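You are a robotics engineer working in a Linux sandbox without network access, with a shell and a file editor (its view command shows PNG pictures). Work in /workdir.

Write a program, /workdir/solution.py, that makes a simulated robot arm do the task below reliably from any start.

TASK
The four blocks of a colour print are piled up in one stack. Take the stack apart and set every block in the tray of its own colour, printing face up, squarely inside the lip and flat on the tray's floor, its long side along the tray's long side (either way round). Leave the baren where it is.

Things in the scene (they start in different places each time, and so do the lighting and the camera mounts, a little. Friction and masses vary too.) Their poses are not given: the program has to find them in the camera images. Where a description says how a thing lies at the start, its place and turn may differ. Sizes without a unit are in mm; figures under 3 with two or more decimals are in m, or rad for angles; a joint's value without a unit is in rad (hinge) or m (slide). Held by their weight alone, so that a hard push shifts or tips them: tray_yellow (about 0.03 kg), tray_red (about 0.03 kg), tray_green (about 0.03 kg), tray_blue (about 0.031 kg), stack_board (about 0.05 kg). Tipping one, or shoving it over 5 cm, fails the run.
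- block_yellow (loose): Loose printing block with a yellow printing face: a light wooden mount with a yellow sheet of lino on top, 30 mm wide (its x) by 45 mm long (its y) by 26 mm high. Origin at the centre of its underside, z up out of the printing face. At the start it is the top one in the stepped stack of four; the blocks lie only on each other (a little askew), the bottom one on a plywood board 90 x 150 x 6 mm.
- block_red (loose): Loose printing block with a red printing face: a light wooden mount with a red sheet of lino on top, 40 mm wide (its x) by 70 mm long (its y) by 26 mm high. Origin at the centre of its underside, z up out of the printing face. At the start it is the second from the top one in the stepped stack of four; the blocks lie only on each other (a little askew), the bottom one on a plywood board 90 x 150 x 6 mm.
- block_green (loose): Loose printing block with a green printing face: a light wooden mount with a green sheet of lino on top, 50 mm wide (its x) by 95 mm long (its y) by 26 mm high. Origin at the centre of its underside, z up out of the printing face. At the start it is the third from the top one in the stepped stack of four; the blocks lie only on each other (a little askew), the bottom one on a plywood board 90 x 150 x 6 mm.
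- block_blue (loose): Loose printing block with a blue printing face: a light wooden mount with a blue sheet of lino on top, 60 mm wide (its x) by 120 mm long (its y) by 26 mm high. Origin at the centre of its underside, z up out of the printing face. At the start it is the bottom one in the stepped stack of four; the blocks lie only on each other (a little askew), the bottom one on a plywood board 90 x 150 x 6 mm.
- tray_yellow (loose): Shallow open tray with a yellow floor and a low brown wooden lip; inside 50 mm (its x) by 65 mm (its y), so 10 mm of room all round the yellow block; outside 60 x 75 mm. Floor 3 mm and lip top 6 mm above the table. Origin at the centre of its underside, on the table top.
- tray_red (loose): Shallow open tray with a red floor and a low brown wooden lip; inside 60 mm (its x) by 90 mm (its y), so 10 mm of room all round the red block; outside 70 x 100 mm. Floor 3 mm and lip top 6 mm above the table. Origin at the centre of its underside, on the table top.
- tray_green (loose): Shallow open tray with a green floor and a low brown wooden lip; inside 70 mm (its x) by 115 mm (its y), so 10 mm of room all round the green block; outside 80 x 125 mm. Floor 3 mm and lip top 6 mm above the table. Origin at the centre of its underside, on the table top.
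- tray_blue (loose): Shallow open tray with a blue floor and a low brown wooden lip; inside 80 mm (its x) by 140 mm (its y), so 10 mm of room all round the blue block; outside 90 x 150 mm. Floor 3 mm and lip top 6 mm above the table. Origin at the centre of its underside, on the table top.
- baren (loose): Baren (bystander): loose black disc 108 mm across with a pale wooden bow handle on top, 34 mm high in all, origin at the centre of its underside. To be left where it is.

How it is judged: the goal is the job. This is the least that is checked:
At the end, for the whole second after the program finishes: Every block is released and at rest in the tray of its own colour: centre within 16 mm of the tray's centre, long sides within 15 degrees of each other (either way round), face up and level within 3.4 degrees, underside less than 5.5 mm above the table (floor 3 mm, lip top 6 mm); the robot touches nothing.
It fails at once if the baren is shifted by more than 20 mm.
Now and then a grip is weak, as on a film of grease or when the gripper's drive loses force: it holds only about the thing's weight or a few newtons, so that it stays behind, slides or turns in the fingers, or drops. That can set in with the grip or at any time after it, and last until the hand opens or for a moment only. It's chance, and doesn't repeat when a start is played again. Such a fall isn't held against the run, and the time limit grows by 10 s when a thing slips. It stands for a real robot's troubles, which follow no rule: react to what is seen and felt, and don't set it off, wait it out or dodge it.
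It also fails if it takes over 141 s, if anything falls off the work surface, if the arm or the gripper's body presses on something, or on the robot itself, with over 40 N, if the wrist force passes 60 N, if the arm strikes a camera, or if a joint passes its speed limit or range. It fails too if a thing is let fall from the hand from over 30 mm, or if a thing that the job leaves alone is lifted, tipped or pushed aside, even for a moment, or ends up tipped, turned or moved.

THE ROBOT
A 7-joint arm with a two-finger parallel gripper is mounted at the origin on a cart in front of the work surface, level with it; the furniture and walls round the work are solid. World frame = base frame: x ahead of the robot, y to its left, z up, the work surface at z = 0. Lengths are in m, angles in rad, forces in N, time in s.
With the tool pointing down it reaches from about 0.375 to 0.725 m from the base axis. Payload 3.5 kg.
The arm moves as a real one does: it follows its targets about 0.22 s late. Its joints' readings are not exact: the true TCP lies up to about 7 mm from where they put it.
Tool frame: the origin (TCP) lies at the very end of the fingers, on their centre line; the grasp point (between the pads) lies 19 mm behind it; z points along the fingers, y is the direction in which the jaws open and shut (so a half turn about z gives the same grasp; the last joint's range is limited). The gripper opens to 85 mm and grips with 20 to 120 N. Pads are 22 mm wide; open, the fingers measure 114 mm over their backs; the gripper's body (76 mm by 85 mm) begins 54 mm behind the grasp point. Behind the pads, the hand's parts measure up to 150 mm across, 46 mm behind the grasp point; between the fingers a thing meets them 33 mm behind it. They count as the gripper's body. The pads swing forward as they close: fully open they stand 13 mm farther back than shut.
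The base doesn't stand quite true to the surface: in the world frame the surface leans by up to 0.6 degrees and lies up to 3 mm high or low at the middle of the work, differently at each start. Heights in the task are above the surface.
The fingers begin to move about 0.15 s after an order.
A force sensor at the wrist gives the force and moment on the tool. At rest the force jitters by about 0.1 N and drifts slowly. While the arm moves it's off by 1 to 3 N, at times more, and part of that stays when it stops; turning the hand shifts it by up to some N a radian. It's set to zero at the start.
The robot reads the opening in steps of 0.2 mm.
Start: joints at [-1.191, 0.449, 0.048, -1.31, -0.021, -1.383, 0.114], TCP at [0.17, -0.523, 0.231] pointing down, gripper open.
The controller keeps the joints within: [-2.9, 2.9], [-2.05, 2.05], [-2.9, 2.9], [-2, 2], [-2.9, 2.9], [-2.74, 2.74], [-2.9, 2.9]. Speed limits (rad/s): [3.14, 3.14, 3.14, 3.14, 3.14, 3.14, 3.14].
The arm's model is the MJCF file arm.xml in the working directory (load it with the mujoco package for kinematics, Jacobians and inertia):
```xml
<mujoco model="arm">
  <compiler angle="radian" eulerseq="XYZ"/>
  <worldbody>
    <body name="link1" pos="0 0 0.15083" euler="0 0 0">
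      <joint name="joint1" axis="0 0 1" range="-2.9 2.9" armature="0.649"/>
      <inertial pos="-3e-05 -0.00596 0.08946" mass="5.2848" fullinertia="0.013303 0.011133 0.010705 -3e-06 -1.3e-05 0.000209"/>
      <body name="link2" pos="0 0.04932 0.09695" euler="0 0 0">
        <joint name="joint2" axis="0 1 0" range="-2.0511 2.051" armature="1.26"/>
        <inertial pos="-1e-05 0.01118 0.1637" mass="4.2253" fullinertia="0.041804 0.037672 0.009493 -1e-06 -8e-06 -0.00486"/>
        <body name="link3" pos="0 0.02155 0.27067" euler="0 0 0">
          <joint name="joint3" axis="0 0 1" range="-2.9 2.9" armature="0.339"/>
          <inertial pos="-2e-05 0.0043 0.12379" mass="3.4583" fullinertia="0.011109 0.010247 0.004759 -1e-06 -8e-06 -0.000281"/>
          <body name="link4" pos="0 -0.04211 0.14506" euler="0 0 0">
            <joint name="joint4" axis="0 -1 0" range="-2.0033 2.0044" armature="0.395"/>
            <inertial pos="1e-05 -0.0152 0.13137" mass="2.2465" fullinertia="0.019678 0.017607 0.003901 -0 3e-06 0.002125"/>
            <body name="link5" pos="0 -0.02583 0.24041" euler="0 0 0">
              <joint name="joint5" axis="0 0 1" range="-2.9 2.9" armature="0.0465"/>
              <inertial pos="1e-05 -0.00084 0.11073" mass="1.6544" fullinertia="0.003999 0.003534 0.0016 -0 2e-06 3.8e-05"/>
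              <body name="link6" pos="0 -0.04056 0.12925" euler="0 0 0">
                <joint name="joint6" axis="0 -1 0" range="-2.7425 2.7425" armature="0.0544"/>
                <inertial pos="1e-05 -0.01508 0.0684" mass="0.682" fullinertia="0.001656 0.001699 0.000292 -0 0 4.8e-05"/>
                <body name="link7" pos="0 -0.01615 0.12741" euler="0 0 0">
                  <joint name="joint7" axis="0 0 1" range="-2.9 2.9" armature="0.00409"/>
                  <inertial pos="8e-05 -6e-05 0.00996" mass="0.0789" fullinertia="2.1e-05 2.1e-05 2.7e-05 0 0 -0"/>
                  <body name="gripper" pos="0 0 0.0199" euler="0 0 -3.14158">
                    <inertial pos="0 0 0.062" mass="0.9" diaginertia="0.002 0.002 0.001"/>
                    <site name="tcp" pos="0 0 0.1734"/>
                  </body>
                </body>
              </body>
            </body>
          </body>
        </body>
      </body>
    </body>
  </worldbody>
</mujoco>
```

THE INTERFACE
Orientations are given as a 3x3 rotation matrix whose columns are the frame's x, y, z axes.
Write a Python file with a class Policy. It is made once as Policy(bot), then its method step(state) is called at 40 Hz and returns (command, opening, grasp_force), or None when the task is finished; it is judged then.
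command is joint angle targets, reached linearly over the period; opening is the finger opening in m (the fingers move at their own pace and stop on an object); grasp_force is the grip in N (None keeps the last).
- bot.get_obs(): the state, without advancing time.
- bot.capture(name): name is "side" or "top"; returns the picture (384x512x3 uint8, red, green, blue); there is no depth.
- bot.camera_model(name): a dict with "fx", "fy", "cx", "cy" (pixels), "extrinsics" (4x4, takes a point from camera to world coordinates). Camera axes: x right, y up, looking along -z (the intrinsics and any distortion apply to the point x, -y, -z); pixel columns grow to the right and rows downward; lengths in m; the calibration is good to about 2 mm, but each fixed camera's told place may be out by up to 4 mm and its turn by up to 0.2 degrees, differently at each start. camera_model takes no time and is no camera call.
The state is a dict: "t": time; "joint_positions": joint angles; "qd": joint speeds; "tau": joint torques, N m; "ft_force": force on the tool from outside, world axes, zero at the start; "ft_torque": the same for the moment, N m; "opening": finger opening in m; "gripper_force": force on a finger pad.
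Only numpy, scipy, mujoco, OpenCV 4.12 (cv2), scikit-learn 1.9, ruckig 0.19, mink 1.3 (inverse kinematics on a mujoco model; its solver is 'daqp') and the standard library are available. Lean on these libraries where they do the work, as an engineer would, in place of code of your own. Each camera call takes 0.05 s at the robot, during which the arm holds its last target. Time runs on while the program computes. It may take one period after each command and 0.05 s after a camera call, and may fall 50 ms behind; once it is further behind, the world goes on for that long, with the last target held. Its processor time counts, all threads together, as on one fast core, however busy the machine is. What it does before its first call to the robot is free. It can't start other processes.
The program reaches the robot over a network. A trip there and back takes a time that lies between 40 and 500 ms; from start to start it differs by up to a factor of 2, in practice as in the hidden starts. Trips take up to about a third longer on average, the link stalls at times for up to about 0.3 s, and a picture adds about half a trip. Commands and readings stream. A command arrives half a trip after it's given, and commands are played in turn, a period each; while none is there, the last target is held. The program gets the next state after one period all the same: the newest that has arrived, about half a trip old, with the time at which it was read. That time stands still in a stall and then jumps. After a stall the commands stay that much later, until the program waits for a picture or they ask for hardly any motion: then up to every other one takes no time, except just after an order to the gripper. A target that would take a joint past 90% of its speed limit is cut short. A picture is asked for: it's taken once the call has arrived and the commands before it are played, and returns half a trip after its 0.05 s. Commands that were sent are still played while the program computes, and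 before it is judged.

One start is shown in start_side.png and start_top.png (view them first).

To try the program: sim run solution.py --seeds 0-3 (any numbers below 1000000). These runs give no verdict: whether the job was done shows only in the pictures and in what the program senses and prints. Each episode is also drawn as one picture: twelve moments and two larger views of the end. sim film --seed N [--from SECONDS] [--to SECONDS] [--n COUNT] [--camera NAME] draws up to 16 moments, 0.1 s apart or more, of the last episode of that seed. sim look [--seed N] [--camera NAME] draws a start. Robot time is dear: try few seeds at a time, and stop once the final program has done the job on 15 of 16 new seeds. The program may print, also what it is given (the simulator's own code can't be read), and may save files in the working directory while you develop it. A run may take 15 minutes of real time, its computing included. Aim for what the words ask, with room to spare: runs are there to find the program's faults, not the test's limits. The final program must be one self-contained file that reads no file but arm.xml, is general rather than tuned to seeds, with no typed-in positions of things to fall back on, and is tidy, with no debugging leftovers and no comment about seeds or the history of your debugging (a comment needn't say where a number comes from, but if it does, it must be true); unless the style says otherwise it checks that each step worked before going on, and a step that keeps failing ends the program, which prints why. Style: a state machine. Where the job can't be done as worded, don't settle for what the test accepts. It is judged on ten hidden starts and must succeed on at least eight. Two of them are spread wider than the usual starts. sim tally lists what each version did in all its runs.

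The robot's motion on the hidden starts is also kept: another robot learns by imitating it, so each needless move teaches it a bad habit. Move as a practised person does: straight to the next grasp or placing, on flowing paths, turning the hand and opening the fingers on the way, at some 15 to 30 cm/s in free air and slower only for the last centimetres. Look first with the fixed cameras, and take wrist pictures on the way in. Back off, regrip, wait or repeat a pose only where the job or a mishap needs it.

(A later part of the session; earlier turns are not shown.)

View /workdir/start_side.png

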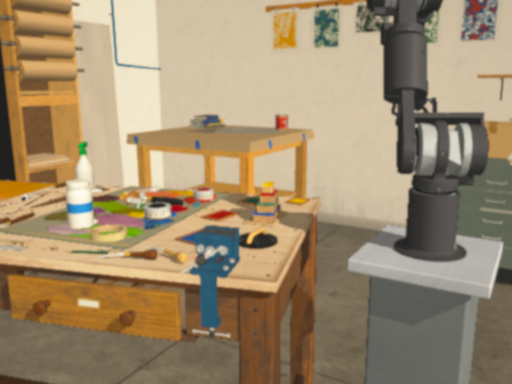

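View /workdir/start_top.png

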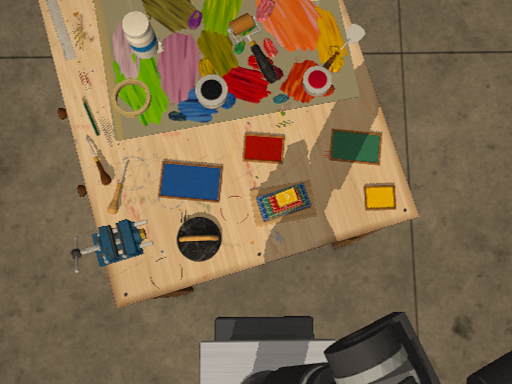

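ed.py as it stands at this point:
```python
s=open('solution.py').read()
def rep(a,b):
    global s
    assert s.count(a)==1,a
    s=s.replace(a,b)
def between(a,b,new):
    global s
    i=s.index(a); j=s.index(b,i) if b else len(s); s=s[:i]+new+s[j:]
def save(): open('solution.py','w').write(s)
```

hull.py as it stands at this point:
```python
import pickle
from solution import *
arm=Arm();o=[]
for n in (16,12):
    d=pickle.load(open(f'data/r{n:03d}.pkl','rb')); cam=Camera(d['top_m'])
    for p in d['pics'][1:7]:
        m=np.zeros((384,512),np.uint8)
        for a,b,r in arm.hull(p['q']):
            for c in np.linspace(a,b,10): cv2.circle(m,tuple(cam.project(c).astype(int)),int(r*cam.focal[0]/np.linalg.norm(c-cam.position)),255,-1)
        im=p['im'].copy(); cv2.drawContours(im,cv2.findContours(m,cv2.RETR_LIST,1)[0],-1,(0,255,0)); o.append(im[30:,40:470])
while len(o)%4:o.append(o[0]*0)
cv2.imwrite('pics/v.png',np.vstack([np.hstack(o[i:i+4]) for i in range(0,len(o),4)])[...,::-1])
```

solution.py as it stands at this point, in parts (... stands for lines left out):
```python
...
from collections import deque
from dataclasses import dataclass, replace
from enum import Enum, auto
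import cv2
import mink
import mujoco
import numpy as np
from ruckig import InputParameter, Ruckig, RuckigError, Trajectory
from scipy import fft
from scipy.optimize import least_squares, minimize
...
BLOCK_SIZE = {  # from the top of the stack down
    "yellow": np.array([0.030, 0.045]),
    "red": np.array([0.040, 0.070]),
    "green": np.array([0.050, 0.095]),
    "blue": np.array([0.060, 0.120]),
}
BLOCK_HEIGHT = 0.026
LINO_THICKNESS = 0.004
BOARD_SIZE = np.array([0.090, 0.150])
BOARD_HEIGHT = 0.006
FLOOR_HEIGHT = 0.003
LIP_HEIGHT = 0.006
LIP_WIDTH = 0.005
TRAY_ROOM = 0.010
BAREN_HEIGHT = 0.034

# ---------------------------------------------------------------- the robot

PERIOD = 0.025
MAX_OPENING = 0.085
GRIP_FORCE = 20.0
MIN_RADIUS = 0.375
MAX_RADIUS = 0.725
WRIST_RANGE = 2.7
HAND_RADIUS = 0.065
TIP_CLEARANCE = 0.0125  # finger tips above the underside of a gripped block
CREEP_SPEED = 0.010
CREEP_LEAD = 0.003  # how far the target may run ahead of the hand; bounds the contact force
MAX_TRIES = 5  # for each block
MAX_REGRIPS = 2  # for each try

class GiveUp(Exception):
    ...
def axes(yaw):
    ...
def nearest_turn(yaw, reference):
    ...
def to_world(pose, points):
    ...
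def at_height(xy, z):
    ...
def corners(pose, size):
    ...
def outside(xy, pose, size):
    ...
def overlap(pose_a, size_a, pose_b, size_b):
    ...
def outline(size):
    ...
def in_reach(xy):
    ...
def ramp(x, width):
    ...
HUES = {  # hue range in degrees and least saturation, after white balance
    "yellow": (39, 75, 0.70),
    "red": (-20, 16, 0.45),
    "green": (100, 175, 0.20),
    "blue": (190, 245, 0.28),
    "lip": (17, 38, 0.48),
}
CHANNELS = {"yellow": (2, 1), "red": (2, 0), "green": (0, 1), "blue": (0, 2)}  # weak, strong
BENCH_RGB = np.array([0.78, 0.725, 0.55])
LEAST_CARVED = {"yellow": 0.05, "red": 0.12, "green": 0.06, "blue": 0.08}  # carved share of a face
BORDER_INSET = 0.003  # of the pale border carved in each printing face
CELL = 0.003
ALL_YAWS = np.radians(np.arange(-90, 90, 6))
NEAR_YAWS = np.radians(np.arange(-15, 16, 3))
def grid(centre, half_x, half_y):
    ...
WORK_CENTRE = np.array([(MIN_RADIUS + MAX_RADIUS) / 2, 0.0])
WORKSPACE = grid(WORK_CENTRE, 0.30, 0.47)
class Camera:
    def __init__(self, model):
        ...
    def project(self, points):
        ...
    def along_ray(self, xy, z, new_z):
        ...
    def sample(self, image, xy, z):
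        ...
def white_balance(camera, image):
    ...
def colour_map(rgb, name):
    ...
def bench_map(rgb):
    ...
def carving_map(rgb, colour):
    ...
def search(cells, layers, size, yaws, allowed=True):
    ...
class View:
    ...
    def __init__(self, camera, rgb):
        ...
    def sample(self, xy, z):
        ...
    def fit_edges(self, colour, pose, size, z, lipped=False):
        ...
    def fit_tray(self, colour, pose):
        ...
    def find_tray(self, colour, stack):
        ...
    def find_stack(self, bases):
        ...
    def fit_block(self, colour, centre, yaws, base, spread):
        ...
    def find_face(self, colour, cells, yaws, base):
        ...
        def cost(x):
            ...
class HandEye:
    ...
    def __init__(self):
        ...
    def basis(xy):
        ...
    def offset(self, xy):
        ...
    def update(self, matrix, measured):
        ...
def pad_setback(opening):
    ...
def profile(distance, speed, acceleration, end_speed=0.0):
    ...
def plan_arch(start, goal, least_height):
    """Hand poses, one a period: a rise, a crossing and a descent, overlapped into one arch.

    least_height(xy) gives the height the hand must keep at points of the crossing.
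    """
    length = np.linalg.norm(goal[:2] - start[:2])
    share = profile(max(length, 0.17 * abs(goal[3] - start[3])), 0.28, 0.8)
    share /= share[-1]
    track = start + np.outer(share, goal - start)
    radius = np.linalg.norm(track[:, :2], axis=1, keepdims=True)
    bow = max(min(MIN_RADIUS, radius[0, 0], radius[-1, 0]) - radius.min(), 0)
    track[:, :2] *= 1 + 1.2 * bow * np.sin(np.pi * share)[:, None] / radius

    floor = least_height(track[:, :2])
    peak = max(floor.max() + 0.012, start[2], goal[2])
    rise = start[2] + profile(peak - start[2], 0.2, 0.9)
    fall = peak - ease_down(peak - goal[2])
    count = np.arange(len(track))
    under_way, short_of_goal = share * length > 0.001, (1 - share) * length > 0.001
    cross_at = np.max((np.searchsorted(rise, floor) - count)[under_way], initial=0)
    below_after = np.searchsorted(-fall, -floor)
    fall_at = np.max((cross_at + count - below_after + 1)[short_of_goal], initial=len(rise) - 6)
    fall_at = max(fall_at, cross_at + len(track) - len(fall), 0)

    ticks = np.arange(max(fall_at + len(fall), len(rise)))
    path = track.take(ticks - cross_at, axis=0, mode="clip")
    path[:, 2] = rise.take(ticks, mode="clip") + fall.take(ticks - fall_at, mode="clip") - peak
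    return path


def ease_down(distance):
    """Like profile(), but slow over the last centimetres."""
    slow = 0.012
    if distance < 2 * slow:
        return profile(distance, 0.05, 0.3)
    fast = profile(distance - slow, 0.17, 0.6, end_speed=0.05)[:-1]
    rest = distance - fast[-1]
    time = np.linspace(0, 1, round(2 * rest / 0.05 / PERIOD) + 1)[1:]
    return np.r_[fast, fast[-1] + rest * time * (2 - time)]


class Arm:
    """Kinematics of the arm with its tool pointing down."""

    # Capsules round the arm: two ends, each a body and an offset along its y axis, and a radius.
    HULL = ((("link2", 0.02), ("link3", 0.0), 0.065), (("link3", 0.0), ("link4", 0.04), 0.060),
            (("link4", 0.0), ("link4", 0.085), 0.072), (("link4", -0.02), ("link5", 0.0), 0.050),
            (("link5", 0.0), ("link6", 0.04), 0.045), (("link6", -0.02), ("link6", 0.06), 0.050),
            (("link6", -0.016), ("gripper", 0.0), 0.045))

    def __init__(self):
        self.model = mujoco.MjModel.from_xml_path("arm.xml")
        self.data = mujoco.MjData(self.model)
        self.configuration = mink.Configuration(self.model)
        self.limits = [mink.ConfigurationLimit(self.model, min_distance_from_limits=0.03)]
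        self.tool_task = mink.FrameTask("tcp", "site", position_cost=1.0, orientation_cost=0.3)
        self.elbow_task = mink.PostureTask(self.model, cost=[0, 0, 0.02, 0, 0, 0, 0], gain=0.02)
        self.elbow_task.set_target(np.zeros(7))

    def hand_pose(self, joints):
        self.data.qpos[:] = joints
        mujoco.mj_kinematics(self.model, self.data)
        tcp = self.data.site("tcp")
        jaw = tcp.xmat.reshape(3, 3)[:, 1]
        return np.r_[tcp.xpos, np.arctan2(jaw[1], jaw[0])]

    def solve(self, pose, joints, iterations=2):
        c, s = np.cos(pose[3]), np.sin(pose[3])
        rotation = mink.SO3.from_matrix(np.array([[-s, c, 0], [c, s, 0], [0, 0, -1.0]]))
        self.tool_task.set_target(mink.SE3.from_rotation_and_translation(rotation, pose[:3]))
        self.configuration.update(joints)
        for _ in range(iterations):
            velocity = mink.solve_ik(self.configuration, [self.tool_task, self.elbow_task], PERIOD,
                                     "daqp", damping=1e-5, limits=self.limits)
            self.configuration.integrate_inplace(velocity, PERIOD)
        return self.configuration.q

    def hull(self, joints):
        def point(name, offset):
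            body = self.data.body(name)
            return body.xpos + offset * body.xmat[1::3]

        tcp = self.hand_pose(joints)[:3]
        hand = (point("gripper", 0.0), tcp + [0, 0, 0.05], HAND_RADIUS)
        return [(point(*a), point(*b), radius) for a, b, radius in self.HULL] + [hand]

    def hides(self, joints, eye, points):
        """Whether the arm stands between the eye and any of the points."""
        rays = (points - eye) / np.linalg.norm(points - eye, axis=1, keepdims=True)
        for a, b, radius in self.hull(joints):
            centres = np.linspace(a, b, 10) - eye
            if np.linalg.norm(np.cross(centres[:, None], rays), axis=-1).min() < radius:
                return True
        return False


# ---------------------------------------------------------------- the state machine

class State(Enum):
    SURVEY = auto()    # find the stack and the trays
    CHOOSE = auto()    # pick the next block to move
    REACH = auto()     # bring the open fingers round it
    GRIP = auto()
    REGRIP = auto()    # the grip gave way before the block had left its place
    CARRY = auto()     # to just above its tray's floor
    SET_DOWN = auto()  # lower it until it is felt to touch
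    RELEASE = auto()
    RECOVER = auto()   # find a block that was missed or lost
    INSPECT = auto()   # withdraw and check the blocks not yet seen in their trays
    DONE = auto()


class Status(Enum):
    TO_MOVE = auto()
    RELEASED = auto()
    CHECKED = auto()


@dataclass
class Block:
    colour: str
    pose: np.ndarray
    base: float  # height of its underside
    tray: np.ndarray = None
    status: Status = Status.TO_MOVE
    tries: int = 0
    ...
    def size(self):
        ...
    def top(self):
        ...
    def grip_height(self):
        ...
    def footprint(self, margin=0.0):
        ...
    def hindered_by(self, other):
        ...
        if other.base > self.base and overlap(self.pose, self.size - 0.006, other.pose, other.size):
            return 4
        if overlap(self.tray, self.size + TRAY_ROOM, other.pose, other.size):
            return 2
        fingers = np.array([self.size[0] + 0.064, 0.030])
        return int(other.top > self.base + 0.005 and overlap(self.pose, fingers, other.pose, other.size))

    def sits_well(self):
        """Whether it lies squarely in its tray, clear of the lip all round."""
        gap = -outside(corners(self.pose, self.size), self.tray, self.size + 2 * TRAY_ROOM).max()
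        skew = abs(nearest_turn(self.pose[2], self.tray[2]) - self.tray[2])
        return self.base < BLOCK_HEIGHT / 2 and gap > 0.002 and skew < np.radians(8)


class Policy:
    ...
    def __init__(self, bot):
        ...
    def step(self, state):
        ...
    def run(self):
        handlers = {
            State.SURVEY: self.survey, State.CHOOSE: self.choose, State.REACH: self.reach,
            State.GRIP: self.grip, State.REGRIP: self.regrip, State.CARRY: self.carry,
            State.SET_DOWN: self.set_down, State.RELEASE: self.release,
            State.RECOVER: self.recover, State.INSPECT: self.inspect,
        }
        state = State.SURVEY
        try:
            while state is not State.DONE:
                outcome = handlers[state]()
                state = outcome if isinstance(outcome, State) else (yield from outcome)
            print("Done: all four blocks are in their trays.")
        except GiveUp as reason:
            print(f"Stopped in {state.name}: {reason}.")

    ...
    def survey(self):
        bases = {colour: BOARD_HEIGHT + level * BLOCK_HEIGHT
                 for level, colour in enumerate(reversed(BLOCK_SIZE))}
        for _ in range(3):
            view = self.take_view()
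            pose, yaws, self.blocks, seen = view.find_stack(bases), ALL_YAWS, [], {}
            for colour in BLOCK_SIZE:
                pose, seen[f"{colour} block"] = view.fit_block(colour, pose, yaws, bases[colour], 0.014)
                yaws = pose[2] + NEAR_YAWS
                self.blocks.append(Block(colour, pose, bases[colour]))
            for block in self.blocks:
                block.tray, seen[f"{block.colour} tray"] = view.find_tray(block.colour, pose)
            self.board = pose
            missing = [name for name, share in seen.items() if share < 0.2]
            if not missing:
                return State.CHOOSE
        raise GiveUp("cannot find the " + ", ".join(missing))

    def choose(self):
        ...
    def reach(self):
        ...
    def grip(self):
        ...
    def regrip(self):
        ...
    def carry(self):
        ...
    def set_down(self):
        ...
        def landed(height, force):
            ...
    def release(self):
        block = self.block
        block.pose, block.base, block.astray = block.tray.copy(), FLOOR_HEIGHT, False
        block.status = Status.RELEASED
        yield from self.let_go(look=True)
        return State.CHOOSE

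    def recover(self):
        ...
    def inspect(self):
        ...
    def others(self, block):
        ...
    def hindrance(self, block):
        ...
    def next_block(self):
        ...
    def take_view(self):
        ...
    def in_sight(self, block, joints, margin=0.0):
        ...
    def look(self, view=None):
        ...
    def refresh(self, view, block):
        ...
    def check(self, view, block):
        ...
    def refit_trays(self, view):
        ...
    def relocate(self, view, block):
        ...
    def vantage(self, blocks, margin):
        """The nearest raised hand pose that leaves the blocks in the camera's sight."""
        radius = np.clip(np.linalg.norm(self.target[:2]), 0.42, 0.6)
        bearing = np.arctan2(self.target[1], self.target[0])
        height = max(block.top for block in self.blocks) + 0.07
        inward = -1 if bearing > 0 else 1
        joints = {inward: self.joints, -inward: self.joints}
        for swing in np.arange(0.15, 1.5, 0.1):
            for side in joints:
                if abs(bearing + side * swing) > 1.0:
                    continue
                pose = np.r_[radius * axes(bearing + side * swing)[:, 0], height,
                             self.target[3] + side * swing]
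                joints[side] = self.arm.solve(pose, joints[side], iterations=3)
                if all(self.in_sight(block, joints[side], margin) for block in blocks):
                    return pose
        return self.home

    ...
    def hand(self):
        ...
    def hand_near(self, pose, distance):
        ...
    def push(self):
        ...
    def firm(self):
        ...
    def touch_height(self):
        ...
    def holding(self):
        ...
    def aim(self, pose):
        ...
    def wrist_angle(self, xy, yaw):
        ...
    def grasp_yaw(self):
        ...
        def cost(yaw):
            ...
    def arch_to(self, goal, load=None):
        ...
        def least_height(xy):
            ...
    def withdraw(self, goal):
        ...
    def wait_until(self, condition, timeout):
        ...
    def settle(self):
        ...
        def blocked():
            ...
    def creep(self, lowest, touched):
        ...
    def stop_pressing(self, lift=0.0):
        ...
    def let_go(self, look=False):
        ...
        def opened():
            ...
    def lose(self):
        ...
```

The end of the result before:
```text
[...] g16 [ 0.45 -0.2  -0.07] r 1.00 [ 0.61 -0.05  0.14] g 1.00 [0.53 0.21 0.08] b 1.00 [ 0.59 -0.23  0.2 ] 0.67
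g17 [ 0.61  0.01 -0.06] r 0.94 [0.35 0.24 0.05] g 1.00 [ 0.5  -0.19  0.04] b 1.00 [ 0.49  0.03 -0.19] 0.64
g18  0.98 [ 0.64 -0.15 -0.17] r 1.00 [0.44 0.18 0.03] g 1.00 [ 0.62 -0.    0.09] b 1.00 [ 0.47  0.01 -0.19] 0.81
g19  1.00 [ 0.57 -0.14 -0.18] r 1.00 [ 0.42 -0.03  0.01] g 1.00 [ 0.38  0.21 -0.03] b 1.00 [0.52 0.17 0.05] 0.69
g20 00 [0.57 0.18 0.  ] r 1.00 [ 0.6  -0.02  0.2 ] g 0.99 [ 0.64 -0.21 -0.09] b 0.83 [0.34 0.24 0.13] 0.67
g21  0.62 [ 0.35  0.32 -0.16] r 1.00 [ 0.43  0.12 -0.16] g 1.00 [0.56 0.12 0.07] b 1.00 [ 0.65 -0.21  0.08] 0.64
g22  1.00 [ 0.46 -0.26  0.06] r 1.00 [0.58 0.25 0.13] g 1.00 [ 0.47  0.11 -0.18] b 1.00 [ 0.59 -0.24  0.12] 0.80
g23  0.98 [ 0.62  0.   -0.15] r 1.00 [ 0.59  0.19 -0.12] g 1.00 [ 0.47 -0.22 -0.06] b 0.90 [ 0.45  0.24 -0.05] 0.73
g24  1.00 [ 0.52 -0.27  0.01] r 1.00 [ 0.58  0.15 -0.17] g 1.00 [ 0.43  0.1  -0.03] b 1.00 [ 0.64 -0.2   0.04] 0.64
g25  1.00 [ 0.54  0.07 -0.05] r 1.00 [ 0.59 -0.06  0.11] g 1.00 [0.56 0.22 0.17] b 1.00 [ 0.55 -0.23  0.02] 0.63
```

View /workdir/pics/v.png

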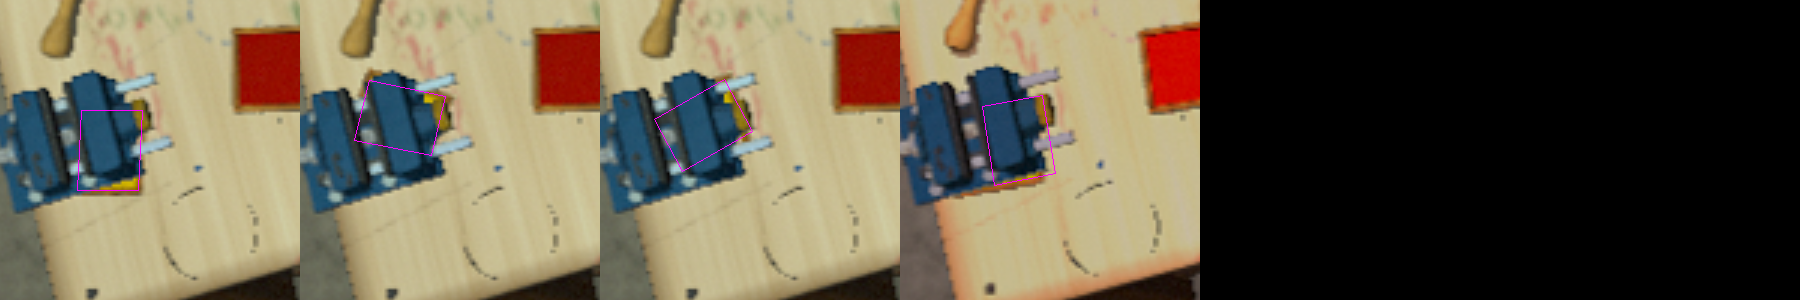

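```bash
cd /workdir; python3 - <<'E'
from ed import *
rep("if share < 0.2]","if share < 0.1]")
rep('''view.find_tray(block.colour, pose)
''','''view.find_tray(block.colour, pose)
                block.tray_hidden = seen[f"{block.colour} tray"] < 0.5
''')
rep('''    tray: np.ndarray = None
''','''    tray: np.ndarray = None
    tray_hidden: bool = False  # too little of the tray shows to judge a block in it
''')
rep('''        block.status = Status.RELEASED
        yield from''','''        block.status = Status.UNCHECKABLE if block.tray_hidden else Status.RELEASED
        yield from''')
rep('''    CHECKED = auto()
''','''    CHECKED = auto()
    UNCHECKABLE = auto()
''')
between("    def sits_well(self):","class Policy",'''    def gap(self):
        """The least room between the block and its tray's lip."""
        return -outside(corners(self.pose, self.size), self.tray, self.size + 2 * TRAY_ROOM).max()

    def skew(self):
        return np.degrees(abs(nearest_turn(self.pose[2], self.tray[2]) - self.tray[2]))

    def sits_well(self):
        """Whether it lies squarely in its tray, clear of the lip all round."""
        return self.base < BLOCK_HEIGHT / 2 and self.gap() > 0.002 and self.skew() < 8

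    def summary(self):
        if self.status is Status.UNCHECKABLE:
            return f"{self.colour} set down by touch, its tray being too hidden to check"
        return f"{self.colour} {1e3 * self.gap():.0f} mm clear of the lip, {self.skew():.0f} deg askew"


''')
rep('''print("Done: all four blocks are in their trays.")''','''print("Done: " + "; ".join(block.summary() for block in self.blocks) + ".")''')
save()
E
python3 - <<'E'
from solution import *
a=Arm(); q0=np.array([-1.191, 0.449, 0.048, -1.31, -0.021, -1.383, 0.114]); h=a.hand_pose(q0)
for r in (.34,.36,.375,.40,.725,.745):
  for az in (-.4,.8):
    for z in (.008,.097):
        q=q0; g=np.r_[r*np.cos(az),r*np.sin(az),z,0.]; mx=0;e=0
        for p in plan_arch(h,g,lambda xy:np.full(len(xy),.12)):
            n=a.solve(p,q); mx=max(mx,np.abs(n-q).max()/PERIOD); q=n; e=max(e,np.linalg.norm(a.hand_pose(q)[:3]-p[:3]))
        a.hand_pose(q); print(r,az,z,f'err {e*1e3:.1f} tilt {np.degrees(np.arccos(-a.data.site("tcp").xmat[8].clip(-1,1))):.1f} qd {mx:.2f}',q.round(2))
E
python3 -m pyflakes solution.py 2>&1 | head
```

```text
0.34 -0.4 0.008 err 0.2 tilt 0.0 qd 3.16 [ 0.45  0.91 -1.06 -1.97  1.03 -0.93 -2.73]
0.34 -0.4 0.097 err 0.1 tilt 0.0 qd 3.16 [ 0.46  0.45 -0.85 -1.97  0.42 -0.91 -2.19]
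0.34 0.8 0.008 err 0.2 tilt 0.0 qd 2.61 [ 1.65  0.91 -1.06 -1.97  1.03 -0.93 -1.53]
0.34 0.8 0.097 err 0.1 tilt 0.0 qd 2.69 [ 1.66  0.45 -0.85 -1.97  0.42 -0.91 -0.99]
0.36 -0.4 0.008 err 0.1 tilt 0.0 qd 2.39 [ 0.31  0.7  -0.77 -1.97  0.71 -0.76 -2.45]
0.36 -0.4 0.097 err 0.1 tilt 0.0 qd 2.46 [ 0.24  0.35 -0.58 -1.97  0.24 -0.89 -2.03]
0.36 0.8 0.008 err 0.1 tilt 0.0 qd 2.02 [ 1.51  0.7  -0.77 -1.97  0.71 -0.76 -1.25]
0.36 0.8 0.097 err 0.1 tilt 0.0 qd 2.08 [ 1.44  0.35 -0.58 -1.97  0.24 -0.89 -0.83]
0.375 -0.4 0.008 err 0.1 tilt 0.0 qd 1.70 [ 0.2   0.61 -0.59 -1.97  0.52 -0.71 -2.29]
0.375 -0.4 0.097 err 0.0 tilt 0.0 qd 1.76 [ 0.06  0.31 -0.37 -1.97  0.14 -0.89 -1.96]
0.375 0.8 0.008 err 0.1 tilt 0.0 qd 1.40 [ 1.4   0.61 -0.59 -1.97  0.52 -0.71 -1.09]
0.375 0.8 0.097 err 0.0 tilt 0.0 qd 1.48 [ 1.26  0.31 -0.37 -1.97  0.14 -0.89 -0.76]
0.4 -0.4 0.008 err 0.0 tilt 0.0 qd 1.25 [-0.01  0.53 -0.32 -1.97  0.26 -0.68 -2.07]
0.4 -0.4 0.097 err 0.0 tilt 0.0 qd 1.25 [-0.22  0.27 -0.05 -1.97  0.02 -0.9  -1.85]
0.4 0.8 0.008 err 0.0 tilt 0.0 qd 1.19 [ 1.19  0.53 -0.32 -1.97  0.26 -0.68 -0.87]
0.4 0.8 0.097 err 0.0 tilt 0.0 qd 1.19 [ 0.98  0.27 -0.05 -1.97  0.02 -0.9  -0.65]
0.725 -0.4 0.008 err 0.0 tilt 0.0 qd 1.12 [-0.33  1.1   0.   -0.77 -0.   -1.27 -1.9 ]
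0.725 -0.4 0.097 err 0.0 tilt 0.0 qd 1.12 [-0.33  1.03  0.   -0.66 -0.   -1.45 -1.9 ]
0.725 0.8 0.008 err 0.0 tilt 0.0 qd 0.86 [ 0.87  1.1   0.   -0.77 -0.   -1.27 -0.7 ]
0.725 0.8 0.097 err 0.0 tilt 0.0 qd 0.86 [ 0.87  1.03  0.   -0.66 -0.   -1.45 -0.7 ]
0.745 -0.4 0.008 err 0.0 tilt 0.0 qd 1.11 [-0.33  1.17  0.   -0.63 -0.   -1.35 -1.9 ]
0.745 -0.4 0.097 err 0.0 tilt 0.0 qd 1.11 [-0.33  1.12  0.   -0.49 -0.   -1.54 -1.9 ]
0.745 0.8 0.008 err 0.0 tilt 0.0 qd 1.04 [ 0.87  1.17  0.   -0.63 -0.   -1.35 -0.7 ]
0.745 0.8 0.097 err 0.0 tilt 0.0 qd 1.03 [ 0.87  1.12  0.   -0.49 -0.   -1.54 -0.7 ]
```

```bash
cd /workdir; python3 - <<'E'
from ed import *
rep("MAX_RADIUS = 0.725\n","MAX_RADIUS = 0.725\nEASY_RADIUS = 0.42  # any nearer to the base, the elbow has to swing out\n")
rep("bow = max(min(MIN_RADIUS,","bow = max(min(EASY_RADIUS,")
rep("np.linalg.norm(self.target[:2]), 0.42, 0.6)","np.linalg.norm(self.target[:2]), EASY_RADIUS, 0.6)")
save()
E
sim run solution.py --seeds 1000-1007
```

```text
seed 1000: ran (31.92 s, 0.97 s of it while the program computed)
  peaks (forces smoothed over 0.04 s; joint_speed as a share of its limit): {'wrist_N': 18.37, 'joint_speed': 0.37}
  printed:
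    The grip on the red block is weak; taking hold again.
    Done: yellow 7 mm clear of the lip, 0 deg askew; red 8 mm clear of the lip, 0 deg askew; green 8 mm clear of the lip, 1 deg askew; blue 8 mm clear of the lip, 0 deg askew.
seed 1001: ran (30.31 s, 0.99 s of it while the program computed)
  peaks (forces smoothed over 0.04 s; joint_speed as a share of its limit): {'wrist_N': 25.55, 'joint_speed': 0.31}
  printed:
    Done: yellow 8 mm clear of the lip, 0 deg askew; red 7 mm clear of the lip, 1 deg askew; green 9 mm clear of the lip, 0 deg askew; blue 9 mm clear of the lip, 0 deg askew.
seed 1002: ran (30.67 s, 0.82 s of it while the program computed)
  peaks (forces smoothed over 0.04 s; joint_speed as a share of its limit): {'wrist_N': 27.1, 'joint_speed': 0.26}
  printed:
    The grip on the red block is weak; taking hold again.
    Done: yellow 7 mm clear of the lip, 1 deg askew; red 9 mm clear of the lip, 0 deg askew; green 10 mm clear of the lip, 0 deg askew; blue 9 mm clear of the lip, 0 deg askew.
seed 1003: ran (29.38 s, 1.03 s of it while the program computed)
  peaks (forces smoothed over 0.04 s; joint_speed as a share of its limit): {'wrist_N': 15.19, 'joint_speed': 0.24}
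  printed:
    Done: yellow 8 mm clear of the lip, 0 deg askew; red 8 mm clear of the lip, 0 deg askew; green 5 mm clear of the lip, 0 deg askew; blue 8 mm clear of the lip, 0 deg askew.
seed 1004: ran (28.62 s, 0.36 s of it while the program computed)
  peaks (forces smoothed over 0.04 s; joint_speed as a share of its limit): {'wrist_N': 26.2, 'joint_speed': 0.3}
  printed:
    Done: yellow 5 mm clear of the lip, 1 deg askew; red 8 mm clear of the lip, 1 deg askew; green 4 mm clear of the lip, 0 deg askew; blue 9 mm clear of the lip, 0 deg askew.
seed 1005: ran (29.37 s, 0.86 s of it while the program computed)
  peaks (forces smoothed over 0.04 s; joint_speed as a share of its limit): {'wrist_N': 21.62, 'joint_speed': 0.31}
  printed:
    Done: yellow 4 mm clear of the lip, 0 deg askew; red 10 mm clear of the lip, 0 deg askew; green 7 mm clear of the lip, 0 deg askew; blue 8 mm clear of the lip, 0 deg askew.
seed 1006: ran (32.81 s, 0.78 s of it while the program computed)
  peaks (forces smoothed over 0.04 s; joint_speed as a share of its limit): {'wrist_N': 17.69, 'joint_speed': 0.34}
  printed:
    Done: yellow 6 mm clear of the lip, 0 deg askew; red 6 mm clear of the lip, 1 deg askew; green 9 mm clear of the lip, 0 deg askew; blue 8 mm clear of the lip, 0 deg askew.
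seed 1007: ran (31.32 s, 0.96 s of it while the program computed)
  peaks (forces smoothed over 0.04 s; joint_speed as a share of its limit): {'wrist_N': 15.86, 'joint_speed': 0.32}
  printed:
    Done: yellow 7 mm clear of the lip, 1 deg askew; red 7 mm clear of the lip, 0 deg askew; green 8 mm clear of the lip, 0 deg askew; blue 8 mm clear of the lip, 0 deg askew.
seed 1000 drawn, picture: /workdir/pics/film_63_1000.png
seed 1001 drawn, picture: /workdir/pics/film_63_1001.png
seed 1002 drawn, picture: /workdir/pics/film_63_1002.png
seed 1003 drawn, picture: /workdir/pics/film_63_1003.png
seed 1004 drawn, picture: /workdir/pics/film_63_1004.png
seed 1005 drawn, picture: /workdir/pics/film_63_1005.png
seed 1006 drawn, picture: /workdir/pics/film_63_1006.png
seed 1007 drawn, picture: /workdir/pics/film_63_1007.png
8 run
```

```bash
cd /workdir; sim run solution.py --seeds 1008-1015 | grep -v -E "drawn|printed" | sed 's/peaks (.*):/peaks/; s/ clear of the lip//g'; python3 - <<'E'
import cv2,glob,numpy as np
fs=sorted(glob.glob('pics/film_*_10[01]?.png'),key=lambda f:f[-8:]); o=[]
for f in fs:
    x=cv2.resize(cv2.imread(f)[790:1040,90:490],None,fx=1.22,fy=1.22,interpolation=cv2.INTER_CUBIC); cv2.putText(x,f[-8:-4],(5,25),0,.8,(255,255,255),2); o.append(x)
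cv2.imwrite('pics/v.png',np.vstack([np.hstack(o[i:i+4]) for i in range(0,16,4)]))
E
```

View /workdir/pics/v.png

```text
seed 1008: ran (31.29 s, 0.81 s of it while the program computed)
  peaks {'wrist_N': 14.24, 'joint_speed': 0.28}
    The grip on the yellow block is weak; taking hold again.
    Done: yellow 6 mm, 0 deg askew; red 7 mm, 0 deg askew; green 8 mm, 0 deg askew; blue 8 mm, 0 deg askew.
seed 1009: ran (28.98 s, 0.97 s of it while the program computed)
  peaks {'wrist_N': 16.57, 'joint_speed': 0.29}
    Done: yellow 9 mm, 1 deg askew; red 7 mm, 1 deg askew; green 8 mm, 0 deg askew; blue 7 mm, 0 deg askew.
seed 1010: ran (32.42 s, 0.62 s of it while the program computed)
  peaks {'wrist_N': 12.72, 'joint_speed': 0.31}
    Done: yellow 6 mm, 0 deg askew; red 8 mm, 0 deg askew; green 8 mm, 0 deg askew; blue 8 mm, 0 deg askew.
seed 1011: ran (31.28 s, 1.03 s of it while the program computed)
  peaks {'wrist_N': 26.03, 'joint_speed': 0.25}
    Done: yellow 8 mm, 0 deg askew; red 5 mm, 0 deg askew; green 8 mm, 1 deg askew; blue 9 mm, 0 deg askew.
seed 1012: ran (30.74 s, 0.59 s of it while the program computed)
  peaks {'wrist_N': 22.11, 'joint_speed': 0.28}
    The grip on the yellow block is weak; taking hold again.
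    Done: yellow 6 mm, 0 deg askew; red 7 mm, 1 deg askew; green 9 mm, 0 deg askew; blue 8 mm, 0 deg askew.
seed 1013: ran (34.76 s, 0.51 s of it while the program computed)
  peaks {'wrist_N': 15.13, 'joint_speed': 0.33}
    Done: yellow 5 mm, 2 deg askew; red 9 mm, 0 deg askew; green 9 mm, 1 deg askew; blue 8 mm, 0 deg askew.
seed 1014: ran (28.12 s, 0.26 s of it while the program computed)
  peaks {'wrist_N': 20.84, 'joint_speed': 0.29}
    Done: yellow 8 mm, 0 deg askew; red 8 mm, 1 deg askew; green 8 mm, 2 deg askew; blue 8 mm, 1 deg askew.
seed 1015: ran (34.39 s, 0.92 s of it while the program computed)
  peaks {'wrist_N': 17.72, 'joint_speed': 0.48}
    The blue block slipped out of the fingers.
    Done: yellow 3 mm, 1 deg askew; red 9 mm, 0 deg askew; green 9 mm, 2 deg askew; blue 9 mm, 0 deg askew.
8 run
```

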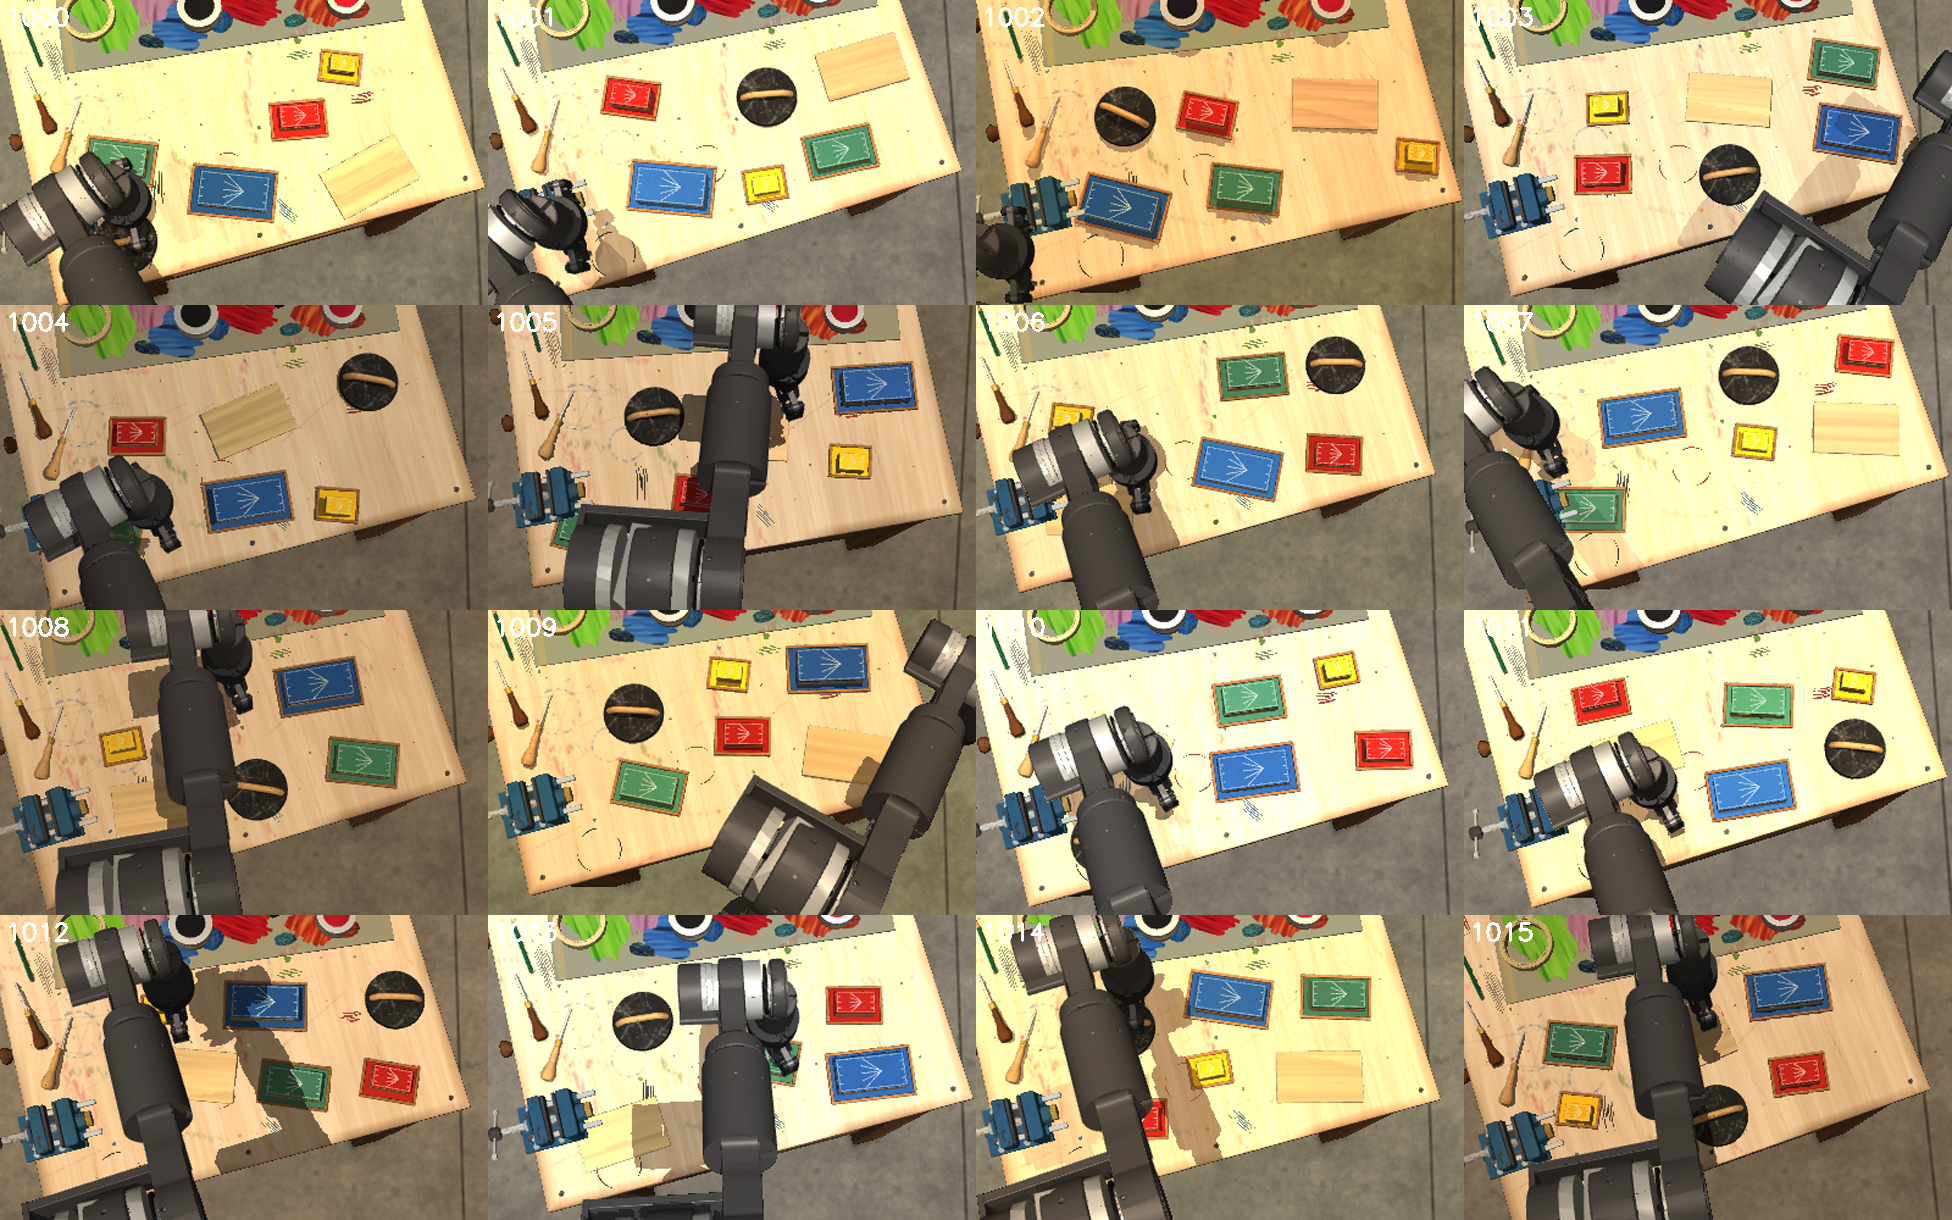

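```bash
cd /workdir; sim tally | cut -c1-200 | tail -25; grep -n -i -E "dbg|seed|pickle|open\(" solution.py; grep -n "#" solution.py | grep -v -- "----" | cut -c1-150; wc -l solution.py
```

```text
version 1, grab.py: 26 runs, on seeds 0-25; peak wrist force 0 N, highest fall 0 mm, largest shift of a thing to be left alone 0 mm
version 2, probe.py: 2 runs, on seeds 0,10; peak wrist force 60 N, highest fall 0 mm, largest shift of a thing to be left alone 0 mm
version 3, dev.py: 12 runs, on seeds 0,2,5,13,16,20-23,30-31; peak wrist force 23 N, highest fall 1 mm, largest shift of a thing to be left alone 0 mm
version 4, dev.py: 9 runs, on seeds 22-23,32-35,44-45; peak wrist force 62 N, highest fall 0 mm, largest shift of a thing to be left alone 0 mm
version 5, drop.py: 2 runs, on seeds 40-41; peak wrist force 42 N, highest fall 90 mm, largest shift of a thing to be left alone 0 mm
version 6, drop.py: 4 runs, on seeds 42-43,46; peak wrist force 17 N, highest fall 46 mm, largest shift of a thing to be left alone 7 mm
version 7, solution.py as it stands: 16 runs, on seeds 1000-1015; peak wrist force 27 N, highest fall 4 mm, largest shift of a thing to be left alone 1 mm
27:BLOCK_SIZE = {  # from the top of the stack down
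50:EASY_RADIUS = 0.42  # any nearer to the base, the elbow has to swing out
53:TIP_CLEARANCE = 0.0125  # finger tips above the underside of a gripped block
55:CREEP_LEAD = 0.003  # how far the target may run ahead of the hand; bounds the contact force
56:MAX_TRIES = 5  # for each block
57:MAX_REGRIPS = 2  # for each try
125:HUES = {  # hue range in degrees and least saturation, after white balance
132:CHANNELS = {"yellow": (2, 1), "red": (2, 0), "green": (0, 1), "blue": (0, 2)}  # weak, strong
134:LEAST_CARVED = {"yellow": 0.05, "red": 0.12, "green": 0.06, "blue": 0.08}  # carved share of a face
135:BORDER_INSET = 0.003  # of the pale border carved in each printing face
245:        design = np.c_[normals, lever, np.ones(len(points))]  # shift, turn, bleed of the colour
348:        self.error = np.array([0.0, 0.0, 0.012])  # the turn starts at its mean in trial placings
387:    for nudge in (1e-6, 1.7e-5, 5.3e-5):  # the solver can fail right on a border between its cases
444:    # Capsules round the arm: two ends, each a body and an offset along its y axis, and a radius.
499:    SURVEY = auto()    # find the stack and the trays
500:    CHOOSE = auto()    # pick the next block to move
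501:    REACH = auto()     # bring the open fingers round it
503:    REGRIP = auto()    # the grip gave way before the block had left its place
504:    CARRY = auto()     # to just above its tray's floor
505:    SET_DOWN = auto()  # lower it until it is felt to touch
507:    RECOVER = auto()   # find a block that was missed or lost
508:    INSPECT = auto()   # withdraw and check the blocks not yet seen in their trays
523:    base: float  # height of its underside
525:    tray_hidden: bool = False  # too little of the tray shows to judge a block in it
528:    astray: bool = False  # it has fallen, and may lie tilted or against something
529:    landing: tuple = None  # (matrix, point): it was set down at point + matrix @ hand-eye error
593:        self.grasp = None  # the hand's pose when it took hold of the block
708:        # The jaws centre the block across its width; along its length it stays as it lay.
727:                    break  # the block may hang lower than it did
738:                return force > 10  # a block that has turned in the fingers is pressed level
739:            # In a weak grip the block slides up the pads, with only a small step in the force.
743:        yield from self.creep(expected - 0.006, landed)  # any lower, the finger tips near the lip
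956:            if load:  # rise straight at first, so that a block that stays behind is not dragged
1038 solution.py
```

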